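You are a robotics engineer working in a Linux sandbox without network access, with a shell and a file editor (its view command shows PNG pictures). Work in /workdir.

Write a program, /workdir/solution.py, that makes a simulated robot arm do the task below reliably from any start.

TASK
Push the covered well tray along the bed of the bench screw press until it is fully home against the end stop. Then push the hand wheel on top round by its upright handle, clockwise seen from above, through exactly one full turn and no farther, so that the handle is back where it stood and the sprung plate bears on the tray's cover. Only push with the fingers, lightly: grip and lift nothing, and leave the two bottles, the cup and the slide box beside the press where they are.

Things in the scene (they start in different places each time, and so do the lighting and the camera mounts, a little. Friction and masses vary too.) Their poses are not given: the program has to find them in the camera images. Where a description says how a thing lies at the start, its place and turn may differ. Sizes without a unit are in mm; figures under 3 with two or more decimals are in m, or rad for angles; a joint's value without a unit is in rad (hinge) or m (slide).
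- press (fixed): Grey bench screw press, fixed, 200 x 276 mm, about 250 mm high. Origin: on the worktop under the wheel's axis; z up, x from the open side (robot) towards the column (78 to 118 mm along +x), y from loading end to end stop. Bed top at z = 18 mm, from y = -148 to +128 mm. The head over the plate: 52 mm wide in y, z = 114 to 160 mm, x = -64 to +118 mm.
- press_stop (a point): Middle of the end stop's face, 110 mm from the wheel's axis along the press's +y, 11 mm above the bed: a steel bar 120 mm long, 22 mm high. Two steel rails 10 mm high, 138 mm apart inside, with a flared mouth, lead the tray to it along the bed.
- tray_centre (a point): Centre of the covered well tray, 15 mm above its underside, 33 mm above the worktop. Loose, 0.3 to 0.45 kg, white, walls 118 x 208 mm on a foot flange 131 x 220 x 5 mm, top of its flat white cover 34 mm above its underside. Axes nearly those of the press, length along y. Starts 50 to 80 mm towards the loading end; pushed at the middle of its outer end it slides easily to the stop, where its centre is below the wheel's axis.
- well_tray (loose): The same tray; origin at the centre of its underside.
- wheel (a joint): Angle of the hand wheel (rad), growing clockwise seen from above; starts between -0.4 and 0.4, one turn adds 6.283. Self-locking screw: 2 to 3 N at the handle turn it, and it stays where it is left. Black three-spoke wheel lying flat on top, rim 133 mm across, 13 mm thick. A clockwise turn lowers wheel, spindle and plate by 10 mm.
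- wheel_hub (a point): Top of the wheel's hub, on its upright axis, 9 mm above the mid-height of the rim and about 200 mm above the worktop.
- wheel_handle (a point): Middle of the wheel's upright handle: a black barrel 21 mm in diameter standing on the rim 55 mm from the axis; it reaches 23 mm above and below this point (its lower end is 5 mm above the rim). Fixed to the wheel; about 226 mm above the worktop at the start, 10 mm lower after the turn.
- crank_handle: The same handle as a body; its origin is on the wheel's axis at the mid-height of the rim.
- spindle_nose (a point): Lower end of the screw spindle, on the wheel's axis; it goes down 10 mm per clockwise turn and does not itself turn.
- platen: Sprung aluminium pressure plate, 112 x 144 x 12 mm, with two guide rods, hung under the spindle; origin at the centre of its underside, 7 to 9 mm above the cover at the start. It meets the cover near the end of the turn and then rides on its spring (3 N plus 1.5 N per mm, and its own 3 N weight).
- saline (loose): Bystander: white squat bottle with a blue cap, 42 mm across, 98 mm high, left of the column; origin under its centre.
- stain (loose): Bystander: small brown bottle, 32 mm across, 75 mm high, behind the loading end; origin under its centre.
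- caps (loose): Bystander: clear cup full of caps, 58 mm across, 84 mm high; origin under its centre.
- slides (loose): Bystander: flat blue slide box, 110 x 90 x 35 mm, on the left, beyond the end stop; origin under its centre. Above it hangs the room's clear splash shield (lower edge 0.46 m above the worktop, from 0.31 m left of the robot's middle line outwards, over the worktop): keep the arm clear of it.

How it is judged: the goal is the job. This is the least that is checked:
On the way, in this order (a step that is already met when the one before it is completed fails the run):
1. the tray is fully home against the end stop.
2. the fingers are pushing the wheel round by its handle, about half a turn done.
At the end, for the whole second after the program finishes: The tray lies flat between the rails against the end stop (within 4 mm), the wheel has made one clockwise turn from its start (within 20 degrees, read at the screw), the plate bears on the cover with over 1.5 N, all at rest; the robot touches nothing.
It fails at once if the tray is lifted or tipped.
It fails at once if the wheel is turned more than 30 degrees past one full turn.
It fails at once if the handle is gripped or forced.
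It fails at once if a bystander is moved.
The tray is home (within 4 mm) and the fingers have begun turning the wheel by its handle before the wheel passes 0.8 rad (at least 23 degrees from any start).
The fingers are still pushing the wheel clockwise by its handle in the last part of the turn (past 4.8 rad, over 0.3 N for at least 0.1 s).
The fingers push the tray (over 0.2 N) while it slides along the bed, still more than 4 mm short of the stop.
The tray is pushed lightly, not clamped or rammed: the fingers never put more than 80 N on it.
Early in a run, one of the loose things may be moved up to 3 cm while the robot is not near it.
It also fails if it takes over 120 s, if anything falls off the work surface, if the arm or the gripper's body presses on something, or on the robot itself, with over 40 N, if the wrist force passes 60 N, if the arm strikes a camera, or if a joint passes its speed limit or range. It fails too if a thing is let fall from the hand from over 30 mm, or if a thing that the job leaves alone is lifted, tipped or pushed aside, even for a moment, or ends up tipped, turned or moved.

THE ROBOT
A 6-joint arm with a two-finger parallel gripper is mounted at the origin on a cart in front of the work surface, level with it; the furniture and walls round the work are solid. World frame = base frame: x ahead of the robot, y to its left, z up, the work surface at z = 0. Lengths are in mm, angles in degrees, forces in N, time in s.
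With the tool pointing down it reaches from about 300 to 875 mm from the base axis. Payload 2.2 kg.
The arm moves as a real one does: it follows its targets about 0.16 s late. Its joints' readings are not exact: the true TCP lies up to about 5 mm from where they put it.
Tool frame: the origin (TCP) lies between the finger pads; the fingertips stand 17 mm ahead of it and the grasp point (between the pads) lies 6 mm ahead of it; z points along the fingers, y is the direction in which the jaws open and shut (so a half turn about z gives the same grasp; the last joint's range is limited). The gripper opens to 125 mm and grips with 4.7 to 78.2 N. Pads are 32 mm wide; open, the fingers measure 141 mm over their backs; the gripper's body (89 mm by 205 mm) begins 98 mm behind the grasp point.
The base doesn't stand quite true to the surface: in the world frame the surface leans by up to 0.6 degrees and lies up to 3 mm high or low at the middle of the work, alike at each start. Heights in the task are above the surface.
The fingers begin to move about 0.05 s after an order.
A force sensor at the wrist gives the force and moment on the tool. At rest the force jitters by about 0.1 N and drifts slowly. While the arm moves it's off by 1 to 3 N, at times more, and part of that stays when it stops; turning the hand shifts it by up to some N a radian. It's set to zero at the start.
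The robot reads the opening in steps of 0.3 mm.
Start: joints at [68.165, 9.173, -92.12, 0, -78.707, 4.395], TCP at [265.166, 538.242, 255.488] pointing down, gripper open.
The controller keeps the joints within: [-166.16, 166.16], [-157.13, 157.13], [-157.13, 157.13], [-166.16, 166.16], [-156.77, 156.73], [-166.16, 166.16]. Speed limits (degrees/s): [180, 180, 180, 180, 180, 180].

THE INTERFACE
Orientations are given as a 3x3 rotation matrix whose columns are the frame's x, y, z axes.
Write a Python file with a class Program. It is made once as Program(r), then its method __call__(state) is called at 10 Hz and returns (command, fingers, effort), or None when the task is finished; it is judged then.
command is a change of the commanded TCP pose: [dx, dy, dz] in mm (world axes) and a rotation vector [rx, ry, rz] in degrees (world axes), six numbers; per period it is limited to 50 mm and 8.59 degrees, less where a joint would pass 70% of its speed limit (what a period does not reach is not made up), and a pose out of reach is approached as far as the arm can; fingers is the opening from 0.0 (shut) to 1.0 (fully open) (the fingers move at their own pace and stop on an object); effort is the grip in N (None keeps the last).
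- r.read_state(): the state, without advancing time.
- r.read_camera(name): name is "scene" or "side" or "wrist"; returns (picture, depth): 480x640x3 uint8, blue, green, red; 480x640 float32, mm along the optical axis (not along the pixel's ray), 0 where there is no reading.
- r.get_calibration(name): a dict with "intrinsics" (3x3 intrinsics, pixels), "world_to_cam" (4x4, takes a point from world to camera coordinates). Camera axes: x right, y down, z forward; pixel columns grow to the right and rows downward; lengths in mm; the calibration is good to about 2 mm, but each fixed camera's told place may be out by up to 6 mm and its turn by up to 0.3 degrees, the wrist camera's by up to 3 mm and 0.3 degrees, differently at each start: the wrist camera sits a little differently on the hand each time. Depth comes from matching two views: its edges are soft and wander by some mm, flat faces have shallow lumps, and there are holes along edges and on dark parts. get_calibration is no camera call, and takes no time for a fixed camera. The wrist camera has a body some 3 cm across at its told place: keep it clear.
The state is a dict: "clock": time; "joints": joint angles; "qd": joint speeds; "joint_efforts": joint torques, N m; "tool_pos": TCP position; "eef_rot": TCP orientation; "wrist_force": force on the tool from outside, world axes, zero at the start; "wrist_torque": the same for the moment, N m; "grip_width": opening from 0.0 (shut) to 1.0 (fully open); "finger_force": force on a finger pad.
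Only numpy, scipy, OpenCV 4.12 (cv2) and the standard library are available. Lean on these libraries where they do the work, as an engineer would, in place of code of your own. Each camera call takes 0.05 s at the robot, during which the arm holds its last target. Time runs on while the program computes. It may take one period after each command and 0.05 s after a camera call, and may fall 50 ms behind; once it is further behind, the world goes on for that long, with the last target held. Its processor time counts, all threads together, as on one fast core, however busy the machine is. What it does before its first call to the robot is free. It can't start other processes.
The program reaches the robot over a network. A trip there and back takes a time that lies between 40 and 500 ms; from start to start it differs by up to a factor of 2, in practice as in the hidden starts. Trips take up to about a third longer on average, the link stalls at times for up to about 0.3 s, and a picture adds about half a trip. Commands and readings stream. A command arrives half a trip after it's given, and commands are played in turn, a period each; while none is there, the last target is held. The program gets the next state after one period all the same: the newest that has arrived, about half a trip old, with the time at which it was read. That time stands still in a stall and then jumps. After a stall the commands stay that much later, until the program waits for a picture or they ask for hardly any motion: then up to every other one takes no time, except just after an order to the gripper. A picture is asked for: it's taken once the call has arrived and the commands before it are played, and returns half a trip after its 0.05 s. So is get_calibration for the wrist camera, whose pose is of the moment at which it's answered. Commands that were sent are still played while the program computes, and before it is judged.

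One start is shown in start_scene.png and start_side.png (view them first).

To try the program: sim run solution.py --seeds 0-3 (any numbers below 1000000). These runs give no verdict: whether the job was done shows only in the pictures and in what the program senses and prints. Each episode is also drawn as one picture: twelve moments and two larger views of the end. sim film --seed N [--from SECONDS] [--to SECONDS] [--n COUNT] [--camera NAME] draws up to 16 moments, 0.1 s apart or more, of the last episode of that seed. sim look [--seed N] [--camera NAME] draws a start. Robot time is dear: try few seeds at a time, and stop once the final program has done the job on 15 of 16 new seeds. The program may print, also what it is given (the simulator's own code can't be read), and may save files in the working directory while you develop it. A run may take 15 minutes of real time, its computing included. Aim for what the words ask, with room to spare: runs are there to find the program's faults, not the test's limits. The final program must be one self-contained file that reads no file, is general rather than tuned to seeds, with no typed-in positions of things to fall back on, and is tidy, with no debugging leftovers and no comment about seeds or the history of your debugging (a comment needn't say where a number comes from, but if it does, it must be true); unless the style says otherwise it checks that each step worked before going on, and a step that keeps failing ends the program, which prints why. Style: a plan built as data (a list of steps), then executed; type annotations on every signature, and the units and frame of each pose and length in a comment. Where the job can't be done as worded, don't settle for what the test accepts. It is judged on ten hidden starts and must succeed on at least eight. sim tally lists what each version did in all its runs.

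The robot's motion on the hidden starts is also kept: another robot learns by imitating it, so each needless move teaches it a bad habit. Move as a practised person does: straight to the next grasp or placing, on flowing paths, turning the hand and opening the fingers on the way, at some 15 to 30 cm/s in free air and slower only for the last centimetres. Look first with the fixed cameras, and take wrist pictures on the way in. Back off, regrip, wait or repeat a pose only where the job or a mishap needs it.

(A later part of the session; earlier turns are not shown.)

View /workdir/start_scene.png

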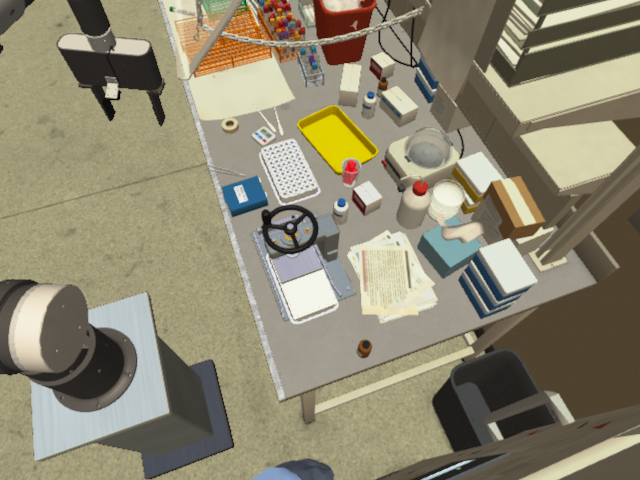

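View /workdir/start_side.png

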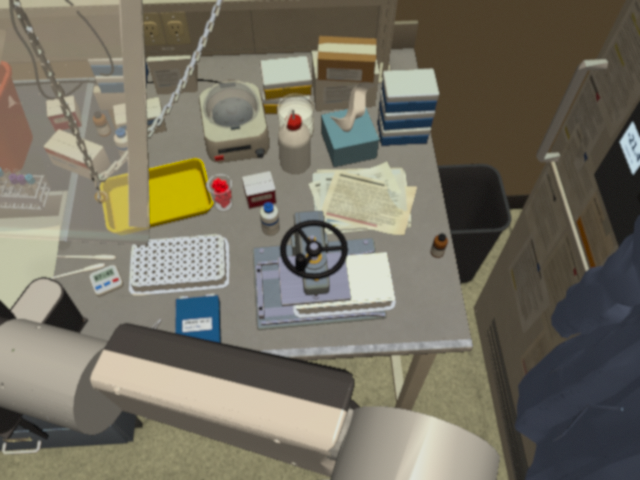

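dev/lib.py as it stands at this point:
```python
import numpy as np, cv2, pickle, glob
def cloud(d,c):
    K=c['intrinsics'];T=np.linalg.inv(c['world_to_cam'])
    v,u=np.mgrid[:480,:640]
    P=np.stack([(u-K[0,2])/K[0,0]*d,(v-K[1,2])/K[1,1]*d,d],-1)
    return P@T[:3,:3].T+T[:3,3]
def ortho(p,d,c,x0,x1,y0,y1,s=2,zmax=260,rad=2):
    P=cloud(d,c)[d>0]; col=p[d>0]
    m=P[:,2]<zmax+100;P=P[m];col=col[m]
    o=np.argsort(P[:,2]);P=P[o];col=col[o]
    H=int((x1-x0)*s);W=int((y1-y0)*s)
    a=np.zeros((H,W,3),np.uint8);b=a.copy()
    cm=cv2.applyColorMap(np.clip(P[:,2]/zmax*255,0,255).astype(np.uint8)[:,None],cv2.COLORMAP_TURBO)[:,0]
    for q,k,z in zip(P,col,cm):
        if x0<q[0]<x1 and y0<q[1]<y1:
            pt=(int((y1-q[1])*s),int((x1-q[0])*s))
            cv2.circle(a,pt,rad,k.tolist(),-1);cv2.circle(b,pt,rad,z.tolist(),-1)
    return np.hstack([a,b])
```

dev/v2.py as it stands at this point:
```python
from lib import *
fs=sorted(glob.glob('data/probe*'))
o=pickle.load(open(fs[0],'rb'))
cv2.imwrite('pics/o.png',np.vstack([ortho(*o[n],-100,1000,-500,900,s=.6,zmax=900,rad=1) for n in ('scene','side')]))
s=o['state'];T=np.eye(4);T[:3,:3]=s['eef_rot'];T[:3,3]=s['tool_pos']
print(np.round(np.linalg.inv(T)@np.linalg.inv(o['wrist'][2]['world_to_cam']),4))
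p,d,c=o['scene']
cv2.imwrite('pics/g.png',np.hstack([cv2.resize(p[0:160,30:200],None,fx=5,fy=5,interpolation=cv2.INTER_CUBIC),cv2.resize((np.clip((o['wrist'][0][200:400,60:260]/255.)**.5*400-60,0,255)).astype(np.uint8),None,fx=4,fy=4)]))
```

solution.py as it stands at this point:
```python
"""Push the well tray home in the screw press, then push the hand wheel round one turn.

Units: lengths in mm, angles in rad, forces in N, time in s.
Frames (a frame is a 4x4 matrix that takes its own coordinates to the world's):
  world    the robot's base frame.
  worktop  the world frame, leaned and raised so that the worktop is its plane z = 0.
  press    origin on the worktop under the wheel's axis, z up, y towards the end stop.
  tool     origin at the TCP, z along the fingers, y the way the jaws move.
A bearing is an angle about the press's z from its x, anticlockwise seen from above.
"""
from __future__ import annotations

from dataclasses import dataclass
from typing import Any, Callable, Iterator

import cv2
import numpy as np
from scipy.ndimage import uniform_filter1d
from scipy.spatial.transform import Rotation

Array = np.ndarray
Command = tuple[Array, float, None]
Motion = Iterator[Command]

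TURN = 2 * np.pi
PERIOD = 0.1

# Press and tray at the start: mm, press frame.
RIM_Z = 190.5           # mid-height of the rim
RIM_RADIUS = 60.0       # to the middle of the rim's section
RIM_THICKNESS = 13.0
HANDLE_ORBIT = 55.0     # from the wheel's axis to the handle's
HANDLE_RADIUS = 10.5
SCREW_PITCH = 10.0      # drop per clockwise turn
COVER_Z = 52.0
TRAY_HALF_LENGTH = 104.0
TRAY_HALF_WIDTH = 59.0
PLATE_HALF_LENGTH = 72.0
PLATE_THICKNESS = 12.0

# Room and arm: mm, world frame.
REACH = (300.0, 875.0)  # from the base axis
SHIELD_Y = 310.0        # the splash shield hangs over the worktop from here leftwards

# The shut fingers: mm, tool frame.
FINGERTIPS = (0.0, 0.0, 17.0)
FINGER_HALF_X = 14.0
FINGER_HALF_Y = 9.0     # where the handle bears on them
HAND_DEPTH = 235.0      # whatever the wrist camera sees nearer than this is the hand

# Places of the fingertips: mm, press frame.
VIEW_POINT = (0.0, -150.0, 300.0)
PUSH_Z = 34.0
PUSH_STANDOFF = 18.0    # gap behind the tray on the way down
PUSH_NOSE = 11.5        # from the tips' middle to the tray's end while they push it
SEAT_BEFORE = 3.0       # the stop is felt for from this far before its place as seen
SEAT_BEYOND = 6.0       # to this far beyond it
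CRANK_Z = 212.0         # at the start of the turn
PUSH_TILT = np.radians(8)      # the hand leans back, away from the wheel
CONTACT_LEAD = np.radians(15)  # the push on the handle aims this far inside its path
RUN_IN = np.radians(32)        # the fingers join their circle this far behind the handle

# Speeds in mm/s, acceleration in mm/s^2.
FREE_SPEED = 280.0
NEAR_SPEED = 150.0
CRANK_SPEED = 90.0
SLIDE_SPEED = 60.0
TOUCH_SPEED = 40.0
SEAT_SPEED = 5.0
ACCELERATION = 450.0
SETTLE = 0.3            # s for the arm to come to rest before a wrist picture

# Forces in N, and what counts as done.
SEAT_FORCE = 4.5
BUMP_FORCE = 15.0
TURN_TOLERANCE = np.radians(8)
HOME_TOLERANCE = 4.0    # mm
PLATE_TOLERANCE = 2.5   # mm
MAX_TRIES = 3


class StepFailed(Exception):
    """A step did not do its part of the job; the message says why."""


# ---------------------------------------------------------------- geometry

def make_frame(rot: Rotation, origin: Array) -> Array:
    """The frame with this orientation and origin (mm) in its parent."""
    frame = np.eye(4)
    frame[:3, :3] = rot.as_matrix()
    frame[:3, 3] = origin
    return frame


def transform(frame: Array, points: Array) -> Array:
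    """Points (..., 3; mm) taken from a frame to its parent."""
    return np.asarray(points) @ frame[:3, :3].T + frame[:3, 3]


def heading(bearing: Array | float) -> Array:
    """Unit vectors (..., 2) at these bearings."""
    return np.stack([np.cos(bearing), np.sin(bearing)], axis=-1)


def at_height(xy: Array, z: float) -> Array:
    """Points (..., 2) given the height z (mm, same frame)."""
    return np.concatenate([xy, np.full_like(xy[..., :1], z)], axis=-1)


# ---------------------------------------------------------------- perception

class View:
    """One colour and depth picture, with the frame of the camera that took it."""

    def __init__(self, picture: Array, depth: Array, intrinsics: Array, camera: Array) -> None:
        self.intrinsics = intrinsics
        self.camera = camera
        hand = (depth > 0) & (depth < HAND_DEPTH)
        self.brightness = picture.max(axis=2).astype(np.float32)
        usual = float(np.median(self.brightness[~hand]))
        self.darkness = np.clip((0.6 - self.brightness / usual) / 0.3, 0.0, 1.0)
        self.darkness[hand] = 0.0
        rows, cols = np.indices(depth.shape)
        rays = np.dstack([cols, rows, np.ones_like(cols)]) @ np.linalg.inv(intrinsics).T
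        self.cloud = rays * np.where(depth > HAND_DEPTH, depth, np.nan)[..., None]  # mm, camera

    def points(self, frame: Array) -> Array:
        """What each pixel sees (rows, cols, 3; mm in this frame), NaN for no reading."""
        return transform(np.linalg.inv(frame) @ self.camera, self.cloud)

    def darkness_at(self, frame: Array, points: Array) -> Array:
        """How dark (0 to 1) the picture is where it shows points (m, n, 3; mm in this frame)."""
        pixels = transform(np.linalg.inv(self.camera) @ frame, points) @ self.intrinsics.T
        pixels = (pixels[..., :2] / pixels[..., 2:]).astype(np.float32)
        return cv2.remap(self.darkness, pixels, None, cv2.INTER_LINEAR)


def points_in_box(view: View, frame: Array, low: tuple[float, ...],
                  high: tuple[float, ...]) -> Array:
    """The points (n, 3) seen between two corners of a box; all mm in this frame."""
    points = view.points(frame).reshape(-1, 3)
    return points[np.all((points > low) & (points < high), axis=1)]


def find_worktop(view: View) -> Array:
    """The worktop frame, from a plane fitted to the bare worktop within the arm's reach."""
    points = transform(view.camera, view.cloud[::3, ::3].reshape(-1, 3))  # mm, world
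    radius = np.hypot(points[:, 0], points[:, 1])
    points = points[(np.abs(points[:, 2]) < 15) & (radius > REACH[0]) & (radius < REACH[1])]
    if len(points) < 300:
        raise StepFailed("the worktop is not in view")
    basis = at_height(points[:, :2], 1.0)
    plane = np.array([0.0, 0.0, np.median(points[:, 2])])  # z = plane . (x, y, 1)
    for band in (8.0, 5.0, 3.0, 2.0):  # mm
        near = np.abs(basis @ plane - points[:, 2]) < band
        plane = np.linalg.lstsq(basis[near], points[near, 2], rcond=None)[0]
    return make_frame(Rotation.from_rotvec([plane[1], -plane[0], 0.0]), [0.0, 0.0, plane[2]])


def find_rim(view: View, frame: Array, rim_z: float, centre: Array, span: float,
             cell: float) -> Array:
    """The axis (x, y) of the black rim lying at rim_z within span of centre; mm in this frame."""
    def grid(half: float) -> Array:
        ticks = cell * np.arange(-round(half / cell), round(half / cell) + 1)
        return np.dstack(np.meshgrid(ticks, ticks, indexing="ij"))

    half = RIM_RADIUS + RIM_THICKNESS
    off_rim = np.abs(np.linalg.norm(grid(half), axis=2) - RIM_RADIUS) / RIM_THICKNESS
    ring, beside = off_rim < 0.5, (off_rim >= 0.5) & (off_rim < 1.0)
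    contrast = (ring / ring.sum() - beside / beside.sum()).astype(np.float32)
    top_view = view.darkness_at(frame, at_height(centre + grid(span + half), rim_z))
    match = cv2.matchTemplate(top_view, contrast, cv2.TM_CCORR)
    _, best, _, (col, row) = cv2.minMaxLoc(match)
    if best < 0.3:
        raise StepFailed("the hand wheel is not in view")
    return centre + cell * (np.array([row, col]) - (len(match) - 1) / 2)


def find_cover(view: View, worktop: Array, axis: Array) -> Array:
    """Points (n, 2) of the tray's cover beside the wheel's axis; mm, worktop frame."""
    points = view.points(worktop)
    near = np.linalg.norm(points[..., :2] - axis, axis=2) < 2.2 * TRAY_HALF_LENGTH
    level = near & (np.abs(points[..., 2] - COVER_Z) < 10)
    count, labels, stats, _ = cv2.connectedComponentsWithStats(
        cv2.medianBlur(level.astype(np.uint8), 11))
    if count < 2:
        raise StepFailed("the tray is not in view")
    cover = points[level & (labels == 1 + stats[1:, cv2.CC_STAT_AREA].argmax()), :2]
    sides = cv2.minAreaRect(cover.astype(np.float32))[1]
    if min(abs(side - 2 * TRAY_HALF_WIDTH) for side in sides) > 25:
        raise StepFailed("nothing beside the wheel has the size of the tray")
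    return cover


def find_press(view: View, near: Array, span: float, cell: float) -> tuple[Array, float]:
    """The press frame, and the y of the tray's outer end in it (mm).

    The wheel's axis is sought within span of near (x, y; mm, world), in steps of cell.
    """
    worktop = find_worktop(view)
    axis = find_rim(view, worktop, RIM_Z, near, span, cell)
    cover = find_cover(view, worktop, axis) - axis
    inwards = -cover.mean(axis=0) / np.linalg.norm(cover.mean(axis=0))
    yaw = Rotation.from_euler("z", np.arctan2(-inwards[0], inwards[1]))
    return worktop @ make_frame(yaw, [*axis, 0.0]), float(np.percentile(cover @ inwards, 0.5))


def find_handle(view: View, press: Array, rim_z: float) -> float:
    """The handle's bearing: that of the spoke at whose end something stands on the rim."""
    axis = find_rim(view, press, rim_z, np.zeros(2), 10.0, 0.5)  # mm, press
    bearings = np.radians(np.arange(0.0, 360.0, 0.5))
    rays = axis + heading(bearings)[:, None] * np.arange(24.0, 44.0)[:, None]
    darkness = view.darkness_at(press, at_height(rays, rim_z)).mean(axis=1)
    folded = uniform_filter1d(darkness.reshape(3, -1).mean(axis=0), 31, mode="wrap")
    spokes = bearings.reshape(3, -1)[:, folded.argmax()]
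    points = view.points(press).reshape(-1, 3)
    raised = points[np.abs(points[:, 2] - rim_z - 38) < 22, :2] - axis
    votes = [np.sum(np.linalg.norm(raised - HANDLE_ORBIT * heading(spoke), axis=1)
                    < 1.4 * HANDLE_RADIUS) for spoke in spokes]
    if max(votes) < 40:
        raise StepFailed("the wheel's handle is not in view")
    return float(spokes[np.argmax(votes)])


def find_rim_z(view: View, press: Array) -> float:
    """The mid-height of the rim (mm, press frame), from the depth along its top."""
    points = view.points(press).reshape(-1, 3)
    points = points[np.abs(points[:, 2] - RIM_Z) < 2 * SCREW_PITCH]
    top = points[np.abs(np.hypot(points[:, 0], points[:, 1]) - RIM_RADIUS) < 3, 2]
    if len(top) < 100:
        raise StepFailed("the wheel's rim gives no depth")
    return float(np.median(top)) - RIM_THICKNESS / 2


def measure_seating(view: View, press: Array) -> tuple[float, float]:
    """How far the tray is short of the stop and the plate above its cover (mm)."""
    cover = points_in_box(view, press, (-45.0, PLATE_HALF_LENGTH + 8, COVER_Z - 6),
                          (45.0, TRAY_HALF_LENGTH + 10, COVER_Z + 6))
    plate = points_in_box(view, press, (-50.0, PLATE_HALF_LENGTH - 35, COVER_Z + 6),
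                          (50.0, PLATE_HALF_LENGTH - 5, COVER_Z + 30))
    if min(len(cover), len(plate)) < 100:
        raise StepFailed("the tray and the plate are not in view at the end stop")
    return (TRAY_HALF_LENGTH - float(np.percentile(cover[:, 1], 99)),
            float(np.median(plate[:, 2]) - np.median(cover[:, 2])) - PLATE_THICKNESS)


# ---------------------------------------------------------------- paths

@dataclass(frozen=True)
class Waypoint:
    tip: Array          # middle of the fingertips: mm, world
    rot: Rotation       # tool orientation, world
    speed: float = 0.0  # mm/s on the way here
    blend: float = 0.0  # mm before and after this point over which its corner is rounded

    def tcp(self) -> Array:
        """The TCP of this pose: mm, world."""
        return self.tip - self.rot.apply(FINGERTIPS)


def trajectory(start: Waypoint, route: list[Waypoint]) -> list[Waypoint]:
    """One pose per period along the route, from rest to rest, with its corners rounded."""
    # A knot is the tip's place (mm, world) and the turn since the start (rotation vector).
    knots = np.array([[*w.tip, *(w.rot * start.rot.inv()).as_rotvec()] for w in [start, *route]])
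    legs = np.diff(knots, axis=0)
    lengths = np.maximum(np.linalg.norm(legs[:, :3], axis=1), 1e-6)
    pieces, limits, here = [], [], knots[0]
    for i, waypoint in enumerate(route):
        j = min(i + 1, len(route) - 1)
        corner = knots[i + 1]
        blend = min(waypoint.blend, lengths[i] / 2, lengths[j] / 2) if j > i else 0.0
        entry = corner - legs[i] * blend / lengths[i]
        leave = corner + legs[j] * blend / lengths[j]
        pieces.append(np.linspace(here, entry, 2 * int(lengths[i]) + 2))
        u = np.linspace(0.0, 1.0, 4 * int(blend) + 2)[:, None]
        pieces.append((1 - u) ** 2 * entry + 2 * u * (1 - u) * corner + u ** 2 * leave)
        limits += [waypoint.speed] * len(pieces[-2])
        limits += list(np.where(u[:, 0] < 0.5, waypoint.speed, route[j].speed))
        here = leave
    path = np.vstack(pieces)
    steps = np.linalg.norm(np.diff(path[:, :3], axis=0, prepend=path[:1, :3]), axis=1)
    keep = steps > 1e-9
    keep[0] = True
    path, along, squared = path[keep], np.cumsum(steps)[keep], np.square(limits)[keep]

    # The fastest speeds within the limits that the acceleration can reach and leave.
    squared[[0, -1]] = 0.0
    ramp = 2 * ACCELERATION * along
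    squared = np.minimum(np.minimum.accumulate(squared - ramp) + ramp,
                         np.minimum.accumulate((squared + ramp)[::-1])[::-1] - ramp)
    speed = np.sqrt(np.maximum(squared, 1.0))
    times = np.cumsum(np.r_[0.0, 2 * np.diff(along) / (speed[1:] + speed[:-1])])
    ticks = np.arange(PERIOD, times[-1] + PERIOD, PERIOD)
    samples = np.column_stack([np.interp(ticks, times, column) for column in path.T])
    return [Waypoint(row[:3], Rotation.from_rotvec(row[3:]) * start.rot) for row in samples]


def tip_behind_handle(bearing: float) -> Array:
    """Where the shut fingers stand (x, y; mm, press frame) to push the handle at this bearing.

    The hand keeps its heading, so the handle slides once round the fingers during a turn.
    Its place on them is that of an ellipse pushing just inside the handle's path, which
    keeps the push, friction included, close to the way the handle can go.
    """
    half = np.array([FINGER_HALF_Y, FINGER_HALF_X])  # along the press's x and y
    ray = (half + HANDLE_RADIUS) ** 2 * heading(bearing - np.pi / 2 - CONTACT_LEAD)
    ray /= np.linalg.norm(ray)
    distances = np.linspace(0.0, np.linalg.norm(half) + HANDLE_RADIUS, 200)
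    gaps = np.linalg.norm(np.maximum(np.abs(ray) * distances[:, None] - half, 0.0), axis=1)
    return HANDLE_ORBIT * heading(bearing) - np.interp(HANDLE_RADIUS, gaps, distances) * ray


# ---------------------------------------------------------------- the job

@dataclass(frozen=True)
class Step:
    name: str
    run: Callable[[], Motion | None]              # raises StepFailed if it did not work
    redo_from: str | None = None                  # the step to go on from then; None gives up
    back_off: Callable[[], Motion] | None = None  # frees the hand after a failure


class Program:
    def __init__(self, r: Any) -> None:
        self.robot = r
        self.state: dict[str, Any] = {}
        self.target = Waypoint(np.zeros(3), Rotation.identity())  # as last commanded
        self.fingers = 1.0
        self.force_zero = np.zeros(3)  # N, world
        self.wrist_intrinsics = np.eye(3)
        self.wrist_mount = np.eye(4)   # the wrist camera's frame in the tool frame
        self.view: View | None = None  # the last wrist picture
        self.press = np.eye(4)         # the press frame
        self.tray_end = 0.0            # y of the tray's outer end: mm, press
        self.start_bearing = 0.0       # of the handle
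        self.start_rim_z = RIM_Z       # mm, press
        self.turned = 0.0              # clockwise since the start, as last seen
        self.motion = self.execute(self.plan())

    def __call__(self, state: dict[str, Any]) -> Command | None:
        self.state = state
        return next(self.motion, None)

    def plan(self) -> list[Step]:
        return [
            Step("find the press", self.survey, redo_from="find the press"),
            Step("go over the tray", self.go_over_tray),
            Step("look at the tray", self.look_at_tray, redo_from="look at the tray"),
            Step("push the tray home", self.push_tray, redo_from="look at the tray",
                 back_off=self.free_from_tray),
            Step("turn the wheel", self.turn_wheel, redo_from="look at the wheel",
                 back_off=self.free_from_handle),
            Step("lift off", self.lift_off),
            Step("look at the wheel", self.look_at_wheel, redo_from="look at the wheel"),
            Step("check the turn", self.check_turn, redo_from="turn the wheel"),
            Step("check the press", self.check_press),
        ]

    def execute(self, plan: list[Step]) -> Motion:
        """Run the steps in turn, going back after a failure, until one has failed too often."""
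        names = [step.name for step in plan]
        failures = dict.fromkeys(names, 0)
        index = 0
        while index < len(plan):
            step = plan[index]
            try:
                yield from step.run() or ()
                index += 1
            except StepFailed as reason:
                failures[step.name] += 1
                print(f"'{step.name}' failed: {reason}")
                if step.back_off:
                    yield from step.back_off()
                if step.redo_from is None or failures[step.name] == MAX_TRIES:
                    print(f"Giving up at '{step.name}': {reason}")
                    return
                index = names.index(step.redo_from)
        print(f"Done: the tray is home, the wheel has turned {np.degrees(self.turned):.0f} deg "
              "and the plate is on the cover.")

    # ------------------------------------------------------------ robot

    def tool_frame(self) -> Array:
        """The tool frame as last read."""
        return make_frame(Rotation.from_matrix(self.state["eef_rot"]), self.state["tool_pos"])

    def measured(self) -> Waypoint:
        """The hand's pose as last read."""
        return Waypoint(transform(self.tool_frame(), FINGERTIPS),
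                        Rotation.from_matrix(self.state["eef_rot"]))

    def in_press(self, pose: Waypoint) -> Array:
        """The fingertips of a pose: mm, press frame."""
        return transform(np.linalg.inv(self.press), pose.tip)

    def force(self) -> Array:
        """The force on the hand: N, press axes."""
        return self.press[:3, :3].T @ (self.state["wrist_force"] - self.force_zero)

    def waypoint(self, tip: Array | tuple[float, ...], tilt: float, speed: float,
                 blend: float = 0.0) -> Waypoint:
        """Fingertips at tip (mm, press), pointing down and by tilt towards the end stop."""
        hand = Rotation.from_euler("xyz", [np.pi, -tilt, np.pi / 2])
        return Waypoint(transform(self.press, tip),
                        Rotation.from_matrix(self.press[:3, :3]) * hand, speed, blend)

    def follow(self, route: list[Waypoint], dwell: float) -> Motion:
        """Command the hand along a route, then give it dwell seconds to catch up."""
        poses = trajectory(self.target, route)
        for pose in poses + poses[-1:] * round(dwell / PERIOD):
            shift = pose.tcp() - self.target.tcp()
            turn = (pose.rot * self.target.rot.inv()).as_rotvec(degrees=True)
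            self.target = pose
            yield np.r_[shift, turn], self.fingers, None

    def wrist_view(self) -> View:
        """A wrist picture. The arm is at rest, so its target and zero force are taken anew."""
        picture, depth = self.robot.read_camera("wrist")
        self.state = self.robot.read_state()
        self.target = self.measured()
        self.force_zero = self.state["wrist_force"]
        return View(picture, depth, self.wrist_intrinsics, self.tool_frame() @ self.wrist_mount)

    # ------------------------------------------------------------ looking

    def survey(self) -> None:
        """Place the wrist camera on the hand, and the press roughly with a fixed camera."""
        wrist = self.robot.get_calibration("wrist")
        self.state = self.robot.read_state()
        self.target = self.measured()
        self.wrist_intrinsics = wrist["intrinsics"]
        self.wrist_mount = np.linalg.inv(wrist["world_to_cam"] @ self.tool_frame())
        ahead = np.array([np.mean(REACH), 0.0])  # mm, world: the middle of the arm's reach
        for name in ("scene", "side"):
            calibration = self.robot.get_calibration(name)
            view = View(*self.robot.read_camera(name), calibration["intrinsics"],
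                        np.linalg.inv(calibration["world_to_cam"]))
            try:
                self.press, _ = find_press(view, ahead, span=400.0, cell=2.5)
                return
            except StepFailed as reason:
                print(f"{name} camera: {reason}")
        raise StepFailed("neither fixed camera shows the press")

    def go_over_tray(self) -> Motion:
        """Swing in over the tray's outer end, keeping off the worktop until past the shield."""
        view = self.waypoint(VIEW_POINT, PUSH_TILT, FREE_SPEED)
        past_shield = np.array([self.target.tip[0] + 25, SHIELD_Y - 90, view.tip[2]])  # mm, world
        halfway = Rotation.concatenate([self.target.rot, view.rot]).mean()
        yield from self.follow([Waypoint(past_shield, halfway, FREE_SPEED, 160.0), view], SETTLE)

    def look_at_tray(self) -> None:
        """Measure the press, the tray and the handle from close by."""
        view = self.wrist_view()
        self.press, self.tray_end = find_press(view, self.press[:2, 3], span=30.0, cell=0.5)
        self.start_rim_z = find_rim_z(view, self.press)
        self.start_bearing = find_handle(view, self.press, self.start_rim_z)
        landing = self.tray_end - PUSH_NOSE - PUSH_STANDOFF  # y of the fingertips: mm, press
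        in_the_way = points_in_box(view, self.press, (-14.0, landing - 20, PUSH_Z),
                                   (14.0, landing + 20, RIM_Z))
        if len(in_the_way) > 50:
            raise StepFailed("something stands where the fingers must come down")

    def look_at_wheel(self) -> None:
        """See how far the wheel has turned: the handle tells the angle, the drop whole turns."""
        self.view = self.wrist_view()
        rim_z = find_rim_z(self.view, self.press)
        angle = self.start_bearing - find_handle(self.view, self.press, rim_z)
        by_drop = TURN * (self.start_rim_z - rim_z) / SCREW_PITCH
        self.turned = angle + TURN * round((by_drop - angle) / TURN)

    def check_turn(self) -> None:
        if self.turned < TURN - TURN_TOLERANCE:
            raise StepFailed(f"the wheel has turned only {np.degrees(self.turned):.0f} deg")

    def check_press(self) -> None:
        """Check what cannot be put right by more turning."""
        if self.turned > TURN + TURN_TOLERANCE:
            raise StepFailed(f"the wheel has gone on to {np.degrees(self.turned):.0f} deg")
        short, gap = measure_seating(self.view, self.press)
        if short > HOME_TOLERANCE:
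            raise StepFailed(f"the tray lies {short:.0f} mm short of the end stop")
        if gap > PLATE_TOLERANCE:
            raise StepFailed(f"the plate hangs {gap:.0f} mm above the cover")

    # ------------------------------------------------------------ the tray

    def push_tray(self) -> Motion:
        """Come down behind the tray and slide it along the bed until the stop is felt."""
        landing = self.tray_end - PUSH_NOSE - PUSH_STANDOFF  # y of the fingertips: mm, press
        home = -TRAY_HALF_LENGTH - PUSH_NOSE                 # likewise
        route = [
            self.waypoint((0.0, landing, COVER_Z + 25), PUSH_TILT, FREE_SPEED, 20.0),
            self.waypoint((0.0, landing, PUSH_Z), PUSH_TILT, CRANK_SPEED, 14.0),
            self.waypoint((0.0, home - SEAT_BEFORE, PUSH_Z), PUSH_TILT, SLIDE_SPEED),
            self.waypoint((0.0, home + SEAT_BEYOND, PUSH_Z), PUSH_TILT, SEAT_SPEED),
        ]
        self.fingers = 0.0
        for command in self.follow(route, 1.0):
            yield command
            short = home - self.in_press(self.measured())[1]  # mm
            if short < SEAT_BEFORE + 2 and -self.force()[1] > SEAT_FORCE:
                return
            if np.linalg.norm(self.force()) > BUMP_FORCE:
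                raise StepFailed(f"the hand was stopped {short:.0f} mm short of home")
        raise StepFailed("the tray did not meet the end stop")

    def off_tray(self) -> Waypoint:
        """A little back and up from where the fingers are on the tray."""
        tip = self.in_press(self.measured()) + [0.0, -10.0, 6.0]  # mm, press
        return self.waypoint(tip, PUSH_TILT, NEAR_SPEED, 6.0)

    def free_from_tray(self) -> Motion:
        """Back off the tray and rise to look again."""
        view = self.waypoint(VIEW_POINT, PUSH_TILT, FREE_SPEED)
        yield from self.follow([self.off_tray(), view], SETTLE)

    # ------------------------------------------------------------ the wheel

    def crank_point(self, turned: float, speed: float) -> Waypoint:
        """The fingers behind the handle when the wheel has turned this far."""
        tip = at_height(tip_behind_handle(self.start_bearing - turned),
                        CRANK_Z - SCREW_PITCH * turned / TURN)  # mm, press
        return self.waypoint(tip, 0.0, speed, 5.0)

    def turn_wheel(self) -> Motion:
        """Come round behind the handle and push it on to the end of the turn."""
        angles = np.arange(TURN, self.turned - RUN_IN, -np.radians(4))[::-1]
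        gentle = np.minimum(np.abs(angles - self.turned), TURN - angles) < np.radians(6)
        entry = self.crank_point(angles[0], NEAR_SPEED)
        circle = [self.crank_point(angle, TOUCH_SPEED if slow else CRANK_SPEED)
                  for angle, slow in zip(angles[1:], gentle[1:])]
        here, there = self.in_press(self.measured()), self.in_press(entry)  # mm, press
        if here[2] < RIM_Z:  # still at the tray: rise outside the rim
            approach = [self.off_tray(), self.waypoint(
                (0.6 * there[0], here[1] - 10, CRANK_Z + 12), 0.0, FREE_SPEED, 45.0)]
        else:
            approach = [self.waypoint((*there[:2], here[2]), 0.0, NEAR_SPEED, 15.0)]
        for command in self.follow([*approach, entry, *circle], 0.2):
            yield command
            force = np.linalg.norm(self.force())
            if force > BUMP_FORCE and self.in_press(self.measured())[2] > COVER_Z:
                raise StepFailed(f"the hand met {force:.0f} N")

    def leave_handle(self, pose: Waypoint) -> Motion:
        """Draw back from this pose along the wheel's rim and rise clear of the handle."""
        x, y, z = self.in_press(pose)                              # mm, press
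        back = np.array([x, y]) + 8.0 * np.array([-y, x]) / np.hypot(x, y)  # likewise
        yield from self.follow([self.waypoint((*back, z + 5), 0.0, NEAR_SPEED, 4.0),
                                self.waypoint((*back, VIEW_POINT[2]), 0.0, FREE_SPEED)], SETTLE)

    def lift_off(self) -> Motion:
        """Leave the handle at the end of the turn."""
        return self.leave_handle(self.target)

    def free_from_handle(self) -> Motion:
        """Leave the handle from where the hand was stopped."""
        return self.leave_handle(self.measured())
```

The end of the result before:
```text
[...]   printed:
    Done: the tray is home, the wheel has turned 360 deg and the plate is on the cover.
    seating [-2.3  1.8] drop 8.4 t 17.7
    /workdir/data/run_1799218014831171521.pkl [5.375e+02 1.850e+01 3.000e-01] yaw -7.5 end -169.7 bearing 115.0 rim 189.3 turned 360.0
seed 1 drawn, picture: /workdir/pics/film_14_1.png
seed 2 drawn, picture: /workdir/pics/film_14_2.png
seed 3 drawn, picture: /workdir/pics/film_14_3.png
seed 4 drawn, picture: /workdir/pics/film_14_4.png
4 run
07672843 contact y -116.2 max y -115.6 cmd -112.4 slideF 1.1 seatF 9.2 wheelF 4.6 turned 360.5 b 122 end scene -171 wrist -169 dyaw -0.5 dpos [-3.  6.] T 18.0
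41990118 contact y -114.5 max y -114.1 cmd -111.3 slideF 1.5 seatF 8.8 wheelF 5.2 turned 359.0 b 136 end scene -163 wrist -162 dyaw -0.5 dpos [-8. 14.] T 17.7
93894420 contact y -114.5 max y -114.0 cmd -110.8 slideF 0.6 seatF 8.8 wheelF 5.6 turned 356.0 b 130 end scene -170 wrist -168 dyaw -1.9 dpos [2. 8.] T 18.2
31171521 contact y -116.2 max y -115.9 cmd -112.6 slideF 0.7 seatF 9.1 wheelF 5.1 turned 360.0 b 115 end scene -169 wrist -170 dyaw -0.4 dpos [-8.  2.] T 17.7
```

```bash
cd /workdir; cp pics/c.png pics/diff.png; cat > dev/v6.py <<'E'
import sys;sys.path.insert(0,'/workdir')
from lib import *
import solution as S
from scipy.spatial.transform import Rotation as R
rows=[]
for f in sorted(glob.glob('data/run_*'))[-4:]:
    o=pickle.load(open(f,'rb'));r=[]
    for n,p,d,s in [x for x in o['pics'] if x[0]=='wrist']:
        v=S.View(p,d,o['K'],S.make_frame(R.from_matrix(s['eef_rot']),s['tool_pos'])@o['mount'])
        P=v.points(o['press']);z=P[...,2]
        cm=cv2.applyColorMap(np.nan_to_num(np.clip((z-45)/35*255,0,255)).astype(np.uint8),cv2.COLORMAP_TURBO)
        sl=np.s_[40:300,260:480]
        r+=[cv2.resize(a[sl],None,fx=2,fy=2,interpolation=cv2.INTER_NEAREST) for a in(p,cm)]
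        Q=P.reshape(-1,3);Q=Q[(abs(Q[:,0])<50)&(Q[:,2]>44)&(Q[:,2]<85)]
        print([(y,round(float(np.median(Q[abs(Q[:,1]-y)<2,2])),1)) for y in list(range(-130,-40,10))+list(range(36,112,4)) if (abs(Q[:,1]-y)<2).sum()>30])
        Q=P.reshape(-1,3);h=Q[(np.hypot(Q[:,0],Q[:,1])<5)&(Q[:,2]>170)&(Q[:,2]<215),2];print('  hub',np.median(h),len(h),'head',np.median(Q[(abs(Q[:,0]-95)<12)&(abs(Q[:,1])<15)&(Q[:,2]>140),2]))
    rows.append(np.hstack(r))
cv2.imwrite('pics/c.png',np.vstack(rows[:2]))
E
python3 dev/v6.py
```

View /workdir/pics/c.png

View /workdir/pics/diff.png

```text
[(-130, 52.2), (-120, 52.1), (-110, 52.0), (-100, 52.0), (-90, 52.0), (-80, 52.0), (-70, 68.3), (-60, 73.2), (-50, 73.5), (56, 76.4), (60, 73.5), (64, 73.1), (68, 72.6), (72, 68.8), (76, 59.8)]
  hub 201.36726577784316 103 head 153.47410757090938
[(-100, 50.6), (-90, 53.8), (-80, 53.6), (-70, 60.9), (-60, 67.1), (36, 67.6), (40, 71.6), (48, 67.0), (52, 67.5), (56, 67.5), (60, 67.6), (64, 67.2), (68, 66.9), (72, 66.5), (76, 58.5), (80, 53.9), (84, 53.6), (88, 53.7), (92, 53.6), (96, 53.6), (100, 53.3), (104, 52.1), (108, 47.6)]
  hub 192.9720147053592 85 head 155.19137503519278
[(-130, 52.3), (-120, 52.3), (-110, 52.1), (-100, 52.2), (-90, 52.2), (-80, 52.3), (-70, 71.0), (-60, 73.7), (-50, 74.1), (56, 76.1), (60, 74.4), (64, 74.5), (68, 73.6), (72, 69.6), (76, 60.9)]
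  hub 202.55132210993963 105 head 153.90607681433917
[(-90, 54.8), (-80, 54.0), (-70, 64.2), (-60, 67.7), (-50, 71.1), (36, 67.8), (40, 68.1), (44, 71.6), (48, 67.9), (52, 67.8), (56, 67.6), (60, 67.6), (64, 68.0), (68, 67.8), (72, 66.0), (76, 55.7), (80, 54.1), (84, 54.2), (88, 54.2), (92, 54.1), (96, 54.1), (100, 53.6), (104, 50.6)]
  hub 194.28317982939558 87 head 156.08022171987045
[(-130, 51.7), (-120, 51.9), (-110, 52.0), (-100, 51.6), (-90, 51.6), (-80, 51.9), (-70, 64.1), (-60, 73.3), (-50, 73.3), (56, 75.4), (60, 73.7), (64, 73.5), (68, 72.9), (72, 69.0), (76, 61.7)]
  hub 200.87985045358738 102 head 152.96375577273466
[(-90, 54.1), (-80, 53.6), (-70, 59.5), (-60, 67.4), (-50, 69.3), (36, 67.4), (40, 68.0), (44, 69.5), (48, 68.5), (52, 67.8), (56, 67.7), (60, 67.8), (64, 67.8), (68, 67.6), (72, 66.9), (76, 60.0), (80, 54.2), (84, 53.8), (88, 53.9), (92, 54.0), (96, 54.0), (100, 53.6), (104, 50.9)]
  hub 193.04885865063753 82 head 155.19198110300522
[(-130, 52.0), (-120, 52.0), (-110, 52.4), (-100, 51.9), (-90, 51.9), (-80, 51.8), (-70, 64.5), (-60, 73.0), (-50, 73.3), (56, 77.3), (60, 73.4), (64, 73.2), (68, 72.6), (72, 69.9), (76, 62.4)]
  hub 201.68561948784168 101 head 153.44764205093145
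[(-90, 53.5), (-80, 53.4), (-70, 60.5), (-60, 66.6), (36, 70.2), (40, 68.3), (44, 67.4), (48, 67.5), (52, 67.1), (56, 67.4), (60, 67.2), (64, 67.0), (68, 66.8), (72, 66.3), (76, 58.0), (80, 53.8), (84, 53.6), (88, 53.6), (92, 53.5), (96, 53.6), (100, 53.2), (104, 51.9), (108, 47.4)]
  hub 192.83455710900526 76 head 155.07238311571697
```

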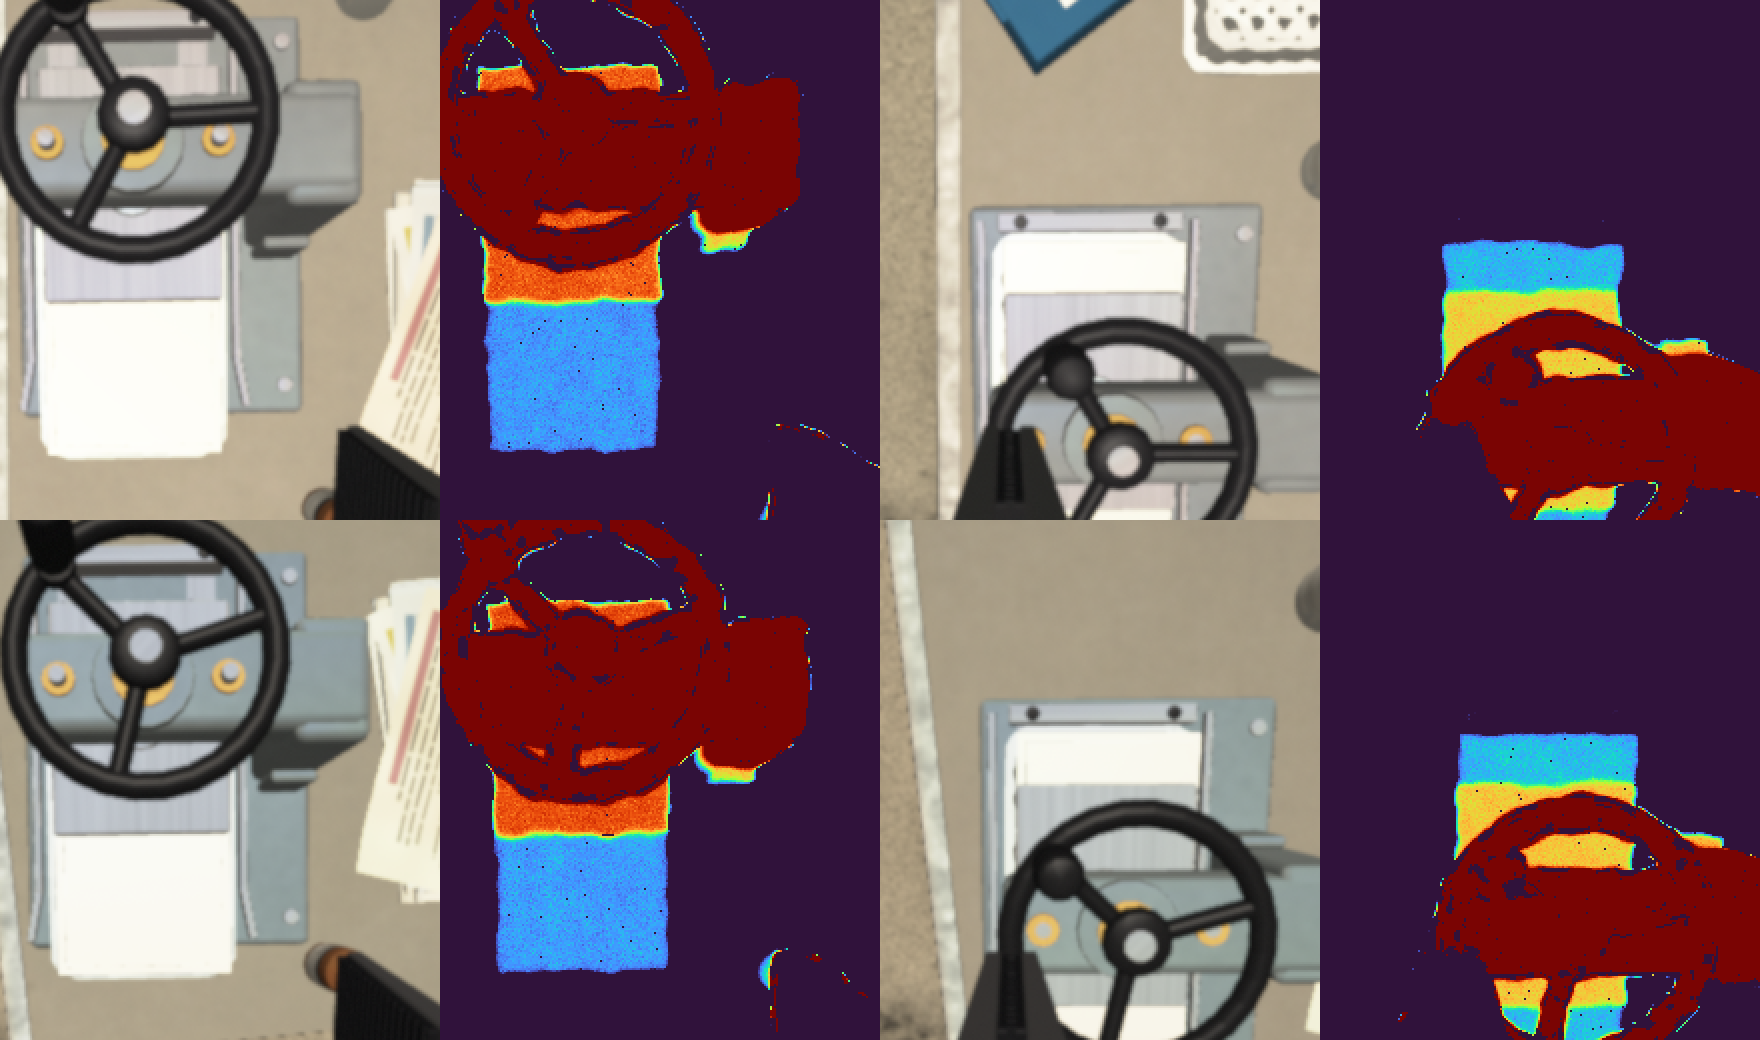

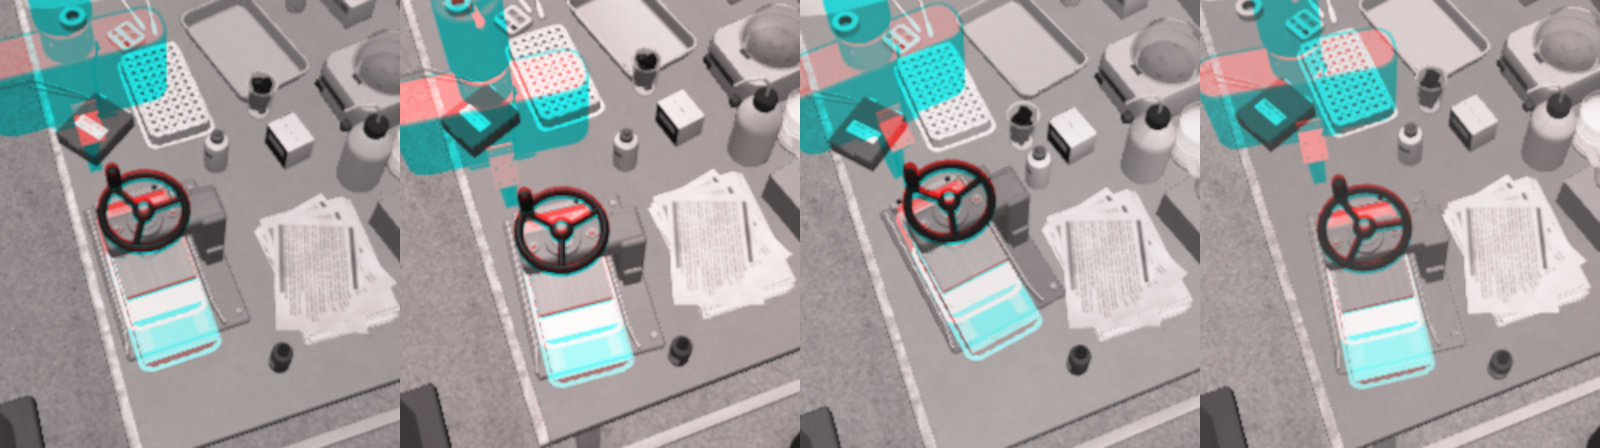

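```bash
cd /workdir; python3 - <<'E'
s=open('solution.py').read()
s=s.replace("PLATE_THICKNESS = 12.0","PLATE_STEP = 14.0       # from the cover up to the plate's top, as seen when it rests there")
s=s.replace("- PLATE_THICKNESS)","- PLATE_STEP)").replace("PLATE_TOLERANCE = 2.5 ","PLATE_TOLERANCE = 1.5 ")
open('solution.py','w').write(s)
E
cat > dev/marg.py <<'E'
import sys;sys.path.insert(0,'/workdir')
from lib import *
import solution as S
from scipy.spatial.transform import Rotation as R
om=cv2.minMaxLoc
def mm(m):
    o=om(m);print(f'ring {o[1]:.2f}',end=' ');return o
cv2.minMaxLoc=mm
def rep(v,near):
    P,e=S.find_press(v,near,30,.5);l=e-S.PUSH_NOSE-S.PUSH_STANDOFF
    print('inway',len(S.points_in_box(v,P,(-14,l-20,34),(14,l+20,190))),end=' ');return P
def votes(v,P):
    z=S.find_rim_z(v,P);b=S.find_handle(v,P,z);Q=v.points(P).reshape(-1,3);Q=Q[abs(Q[:,2]-z-38)<22,:2]
    print('votes',[int((np.linalg.norm(Q-55*S.heading(b+k*2.094),axis=1)<14.7).sum()) for k in range(3)],end=' ')
for f in sorted(glob.glob('data/run_*')):
    o=pickle.load(open(f,'rb'))
    for i,(n,p,d,s) in enumerate([x for x in o['pics'] if x[0]=='wrist']):
        v=S.View(p,d,o['K'],S.make_frame(R.from_matrix(s['eef_rot']),s['tool_pos'])@o['mount'])
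        if s['tool_pos'][1]<o['press'][1,3]-100: rep(v,o['press'][:2,3])
        votes(v,o['press']);print('qd',abs(s['qd']).max().round(2),'grip',round(s['grip_width'],1))
E
python3 dev/marg.py
```

```text
ring 0.81 inway 0 ring 0.81 votes [813, 0, 0] qd 0.23 grip 1.0
ring 0.78 votes [549, 0, 0] qd 0.11 grip 0.0
ring 0.59 inway 0 ring 0.61 votes [940, 0, 0] qd 0.18 grip 1.0
ring 0.57 inway 3 ring 0.59 votes [919, 0, 0] qd 0.16 grip 0.0
ring 0.58 inway 2 ring 0.59 votes [910, 0, 0] qd 0.17 grip 0.0
ring 0.71 inway 0 ring 0.73 votes [850, 0, 0] qd 0.2 grip 1.0
ring 0.56 votes [536, 1, 0] qd 0.09 grip 0.0
ring 0.72 inway 0 ring 0.72 votes [847, 0, 0] qd 0.19 grip 1.0
ring 0.69 votes [471, 1, 0] qd 0.09 grip 0.0
ring 0.59 inway 0 ring 0.61 votes [960, 0, 0] qd 0.22 grip 1.0
ring 0.52 votes [612, 0, 0] qd 0.06 grip 0.0
ring 0.71 inway 0 ring 0.72 votes [721, 0, 0] qd 0.27 grip 1.0
ring 0.39 votes [591, 0, 0] qd 0.13 grip 0.0
```

```bash
cd /workdir; cat > dev/v7.py <<'E'
import sys;sys.path.insert(0,'/workdir')
from lib import *
import solution as S
from scipy.spatial.transform import Rotation as R
rows=[]
for f in sorted(glob.glob('data/run_*'))[-4:]:
    o=pickle.load(open(f,'rb'));r=[]
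    for n,p,d,s in [x for x in o['pics'] if x[0]=='wrist']:
        v=S.View(p,d,o['K'],S.make_frame(R.from_matrix(s['eef_rot']),s['tool_pos'])@o['mount'])
        hand=(d>0)&(d<235);P=v.points(o['press']);rim=(abs(np.hypot(P[...,0],P[...,1])-60)<5)&(abs(P[...,2]-190)<15);head=(abs(P[...,2]-154)<4)
        b=p.max(2);print(np.median(b[~hand]),np.percentile(b[~hand],[75,90]),'rim',np.percentile(b[rim],[10,50,90]),'head',np.percentile(b[head],[10,50]))
        r+=[p[:340,200:500],cv2.cvtColor((v.darkness*255).astype(np.uint8),cv2.COLOR_GRAY2BGR)[:340,200:500]]
    rows.append(np.hstack(r))
cv2.imwrite('pics/c.png',np.vstack(rows))
E
python3 dev/v7.py
```

View /workdir/pics/c.png

```text
173.0 [192. 235.] rim [34. 47. 72.] head [145. 166.]
172.0 [187. 232.] rim [36.  50.  72.3] head [138. 163.]
167.0 [177. 230.] rim [23. 43. 72.] head [131. 163.]
166.0 [176. 224.] rim [26. 34. 62.] head [139. 159.]
173.0 [184. 231.] rim [59. 63. 73.] head [135. 147.]
175.0 [185. 230.] rim [57. 67. 77.] head [128. 148.]
163.0 [175. 231.] rim [42. 52. 62.] head [153. 167.]
164.0 [172. 230.] rim [53. 59. 66.] head [155. 170.]
```

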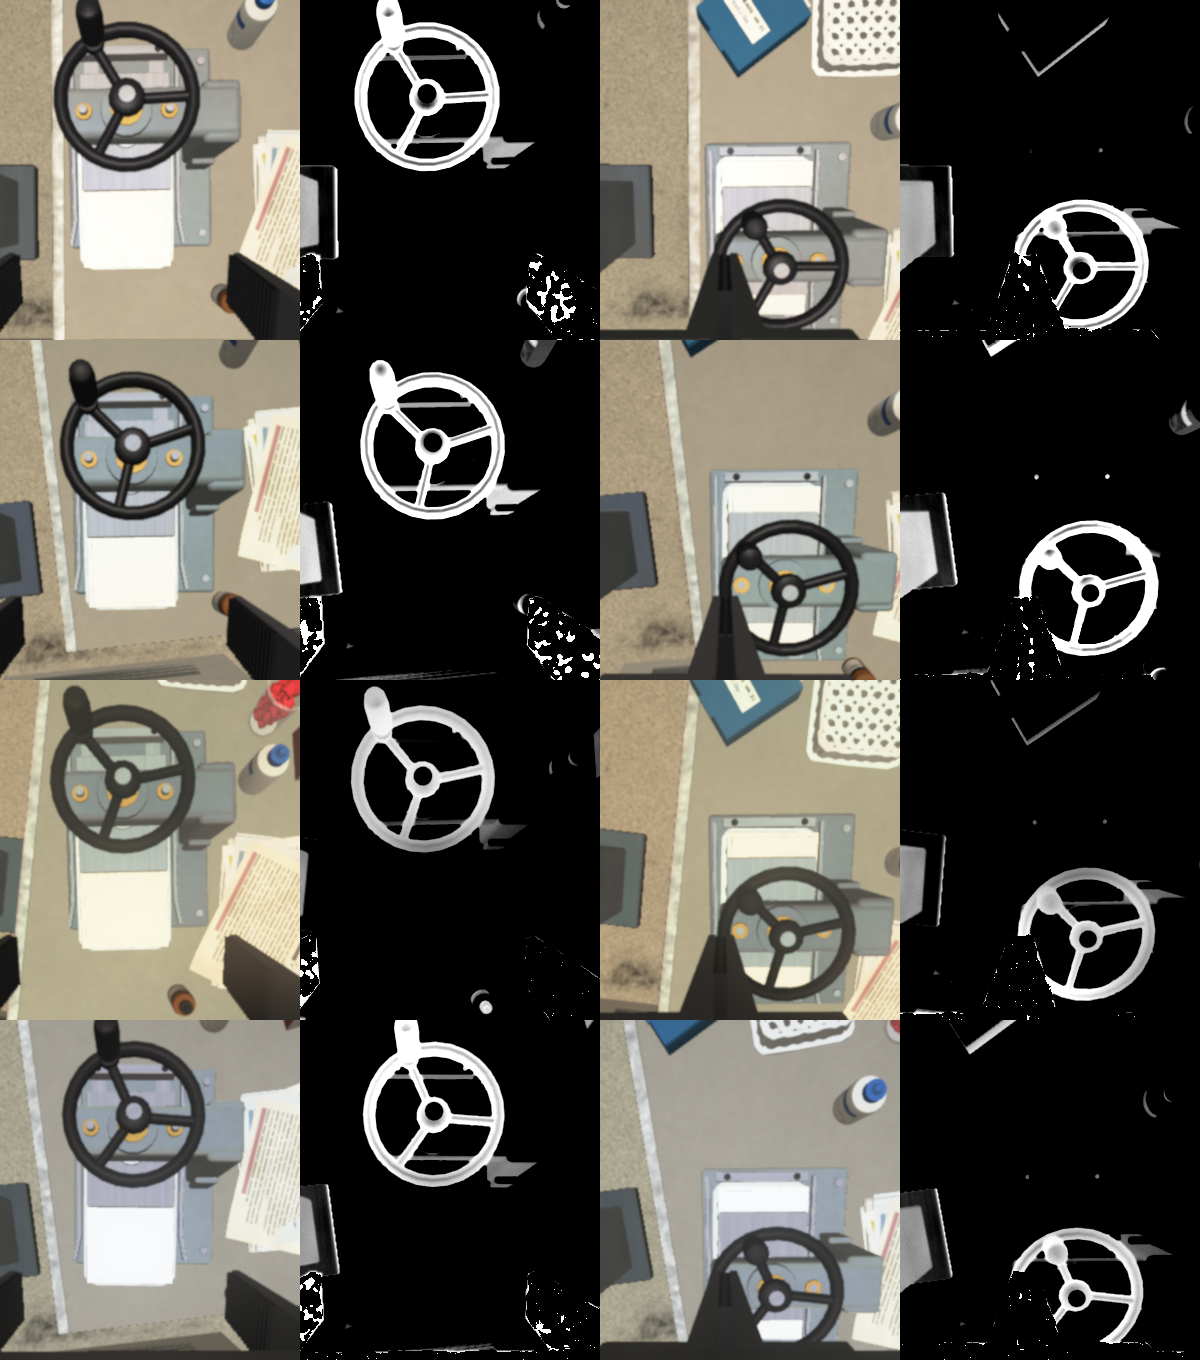

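```bash
cd /workdir; python3 - <<'E'
s=open('solution.py').read()
s=s.replace('''        self.brightness = picture.max(axis=2).astype(np.float32)
        usual = float(np.median(self.brightness[~hand]))
        self.darkness = np.clip((0.6 - self.brightness / usual) / 0.3, 0.0, 1.0)
''','''        brightness = picture.max(axis=2).astype(np.float32)
        brightness /= np.median(brightness[~hand])
        self.darkness = np.clip((0.7 - brightness) / 0.3, 0.0, 1.0)
''').replace("if best < 0.3:","if best < 0.2:")
open('solution.py','w').write(s)
E
cat >> dev/marg.py <<'E'
for f in sorted(glob.glob('data/run_*'))[-4:]:
    o=pickle.load(open(f,'rb'));b=[]
    for n,p,d,s in [x for x in o['pics'] if x[0]=='wrist']:
        v=S.View(p,d,o['K'],S.make_frame(R.from_matrix(s['eef_rot']),s['tool_pos'])@o['mount']);b.append(np.degrees(S.find_handle(v,o['press'],S.find_rim_z(v,o['press']))))
    print(b)
def mm(m):
    o=om(m);q=m.copy();c,r=o[3];q[max(r-20,0):r+20,max(c-20,0):c+20]=0;print(f'ring {o[1]:.2f} next {q.max():.2f}',end=' ');return o
cv2.minMaxLoc=mm
vs=[]
for f in sorted(glob.glob('data/probe*')): o=pickle.load(open(f,'rb'));vs+=[o['scene'],o['side']]
for f in sorted(glob.glob('data/e1*')): l,p=pickle.load(open(f,'rb'));vs+=[p[0][1:4],p[1][1:4]]
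for p,d,c in vs: print(S.find_press(S.View(p,d,c['intrinsics'],np.linalg.inv(c['world_to_cam'])),np.array([587.,0]),400,2.5)[0][:2,3].round())
E
python3 dev/marg.py
cat > dev/fault.py <<'E'

_Q=Program
class Program(_Q):
    def __init__(s,r):
        super().__init__(r);s.first=True
        rc=s.robot.read_camera;s.blank=True
        def cam(n):
            p,d=rc(n)
            if n=='scene' and s.blank: s.blank=False;return p*0+128,d*0
            return p,d
        s.robot.read_camera=cam
    def turn_wheel(s):
        g=super().turn_wheel()
        for c in g:
            yield c
            if s.first and s.in_press(s.target)[0]>40 and s.in_press(s.target)[1]<-20:
                s.first=False;raise StepFailed('injected')
E
cat solution.py dev/tail.py dev/fault.py > dev/faulty.py; sim run dev/faulty.py --seeds 8
```

```text
ring 0.80 inway 0 ring 0.80 votes [813, 0, 0] qd 0.23 grip 1.0
ring 0.79 votes [549, 0, 0] qd 0.11 grip 0.0
ring 0.75 inway 0 ring 0.78 votes [940, 0, 0] qd 0.18 grip 1.0
ring 0.77 inway 3 ring 0.79 votes [919, 0, 0] qd 0.16 grip 0.0
ring 0.77 inway 2 ring 0.79 votes [910, 0, 0] qd 0.17 grip 0.0
ring 0.76 inway 0 ring 0.77 votes [850, 0, 0] qd 0.2 grip 1.0
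ring 0.58 votes [536, 1, 0] qd 0.09 grip 0.0
ring 0.78 inway 0 ring 0.78 votes [847, 0, 0] qd 0.19 grip 1.0
ring 0.71 votes [471, 1, 0] qd 0.09 grip 0.0
ring 0.75 inway 0 ring 0.78 votes [960, 0, 0] qd 0.22 grip 1.0
ring 0.65 votes [595, 0, 0] qd 0.06 grip 0.0
ring 0.78 inway 0 ring 0.79 votes [721, 0, 0] qd 0.27 grip 1.0
ring 0.46 votes [591, 0, 0] qd 0.13 grip 0.0
ring 0.77 ring 0.58 [np.float64(121.5), np.float64(121.0)]
ring 0.78 ring 0.71 [np.float64(136.0), np.float64(137.0)]
ring 0.78 ring 0.65 [np.float64(129.5), np.float64(134.5)]
ring 0.79 ring 0.46 [np.float64(115.0), np.float64(115.0)]
ring 0.68 next 0.15 [512.  15.]
ring 0.74 next 0.14 [524.  15.]
ring 0.71 next 0.16 [522.  77.]
ring 0.67 next 0.16 [517.  77.]
ring 0.66 next 0.21 [504.  75.]
ring 0.68 next 0.14 [504.  73.]
ring 0.68 next 0.16 [542.  90.]
ring 0.67 next 0.15 [539.  85.]
ring 0.67 next 0.18 [529.  20.]
ring 0.61 next 0.13 [534.  20.]
ring 0.69 next 0.15 [532.  70.]
ring 0.71 next 0.17 [532.  78.]
ring 0.71 next 0.20 [544.  80.]
ring 0.64 next 0.14 [544.  85.]
ring 0.71 next 0.20 [524. 100.]
ring 0.71 next 0.15 [529. 100.]
seed 8: ran (23.31 s, 0.28 s of it while the program computed)
  peaks (forces smoothed over 0.04 s; joint_speed as a share of its limit): {'wrist_N': 8.3, 'joint_speed': 0.32}
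  printed:
    scene camera: the worktop is not in view
    'turn the wheel' failed: injected
    'check the turn' failed: the wheel has turned only 195 deg
    Done: the tray is home, the wheel has turned 360 deg and the plate is on the cover.
    seating [0.3 0.2] drop 7.8 t 20.9
    /workdir/data/run_1799218160678111029.pkl [525.5  20.   -1.5] yaw 4.5 end -172.4 bearing 150.0 rim 192.2 turned 359.5
seed 8 drawn, picture: /workdir/pics/film_15_8.png
1 run
```

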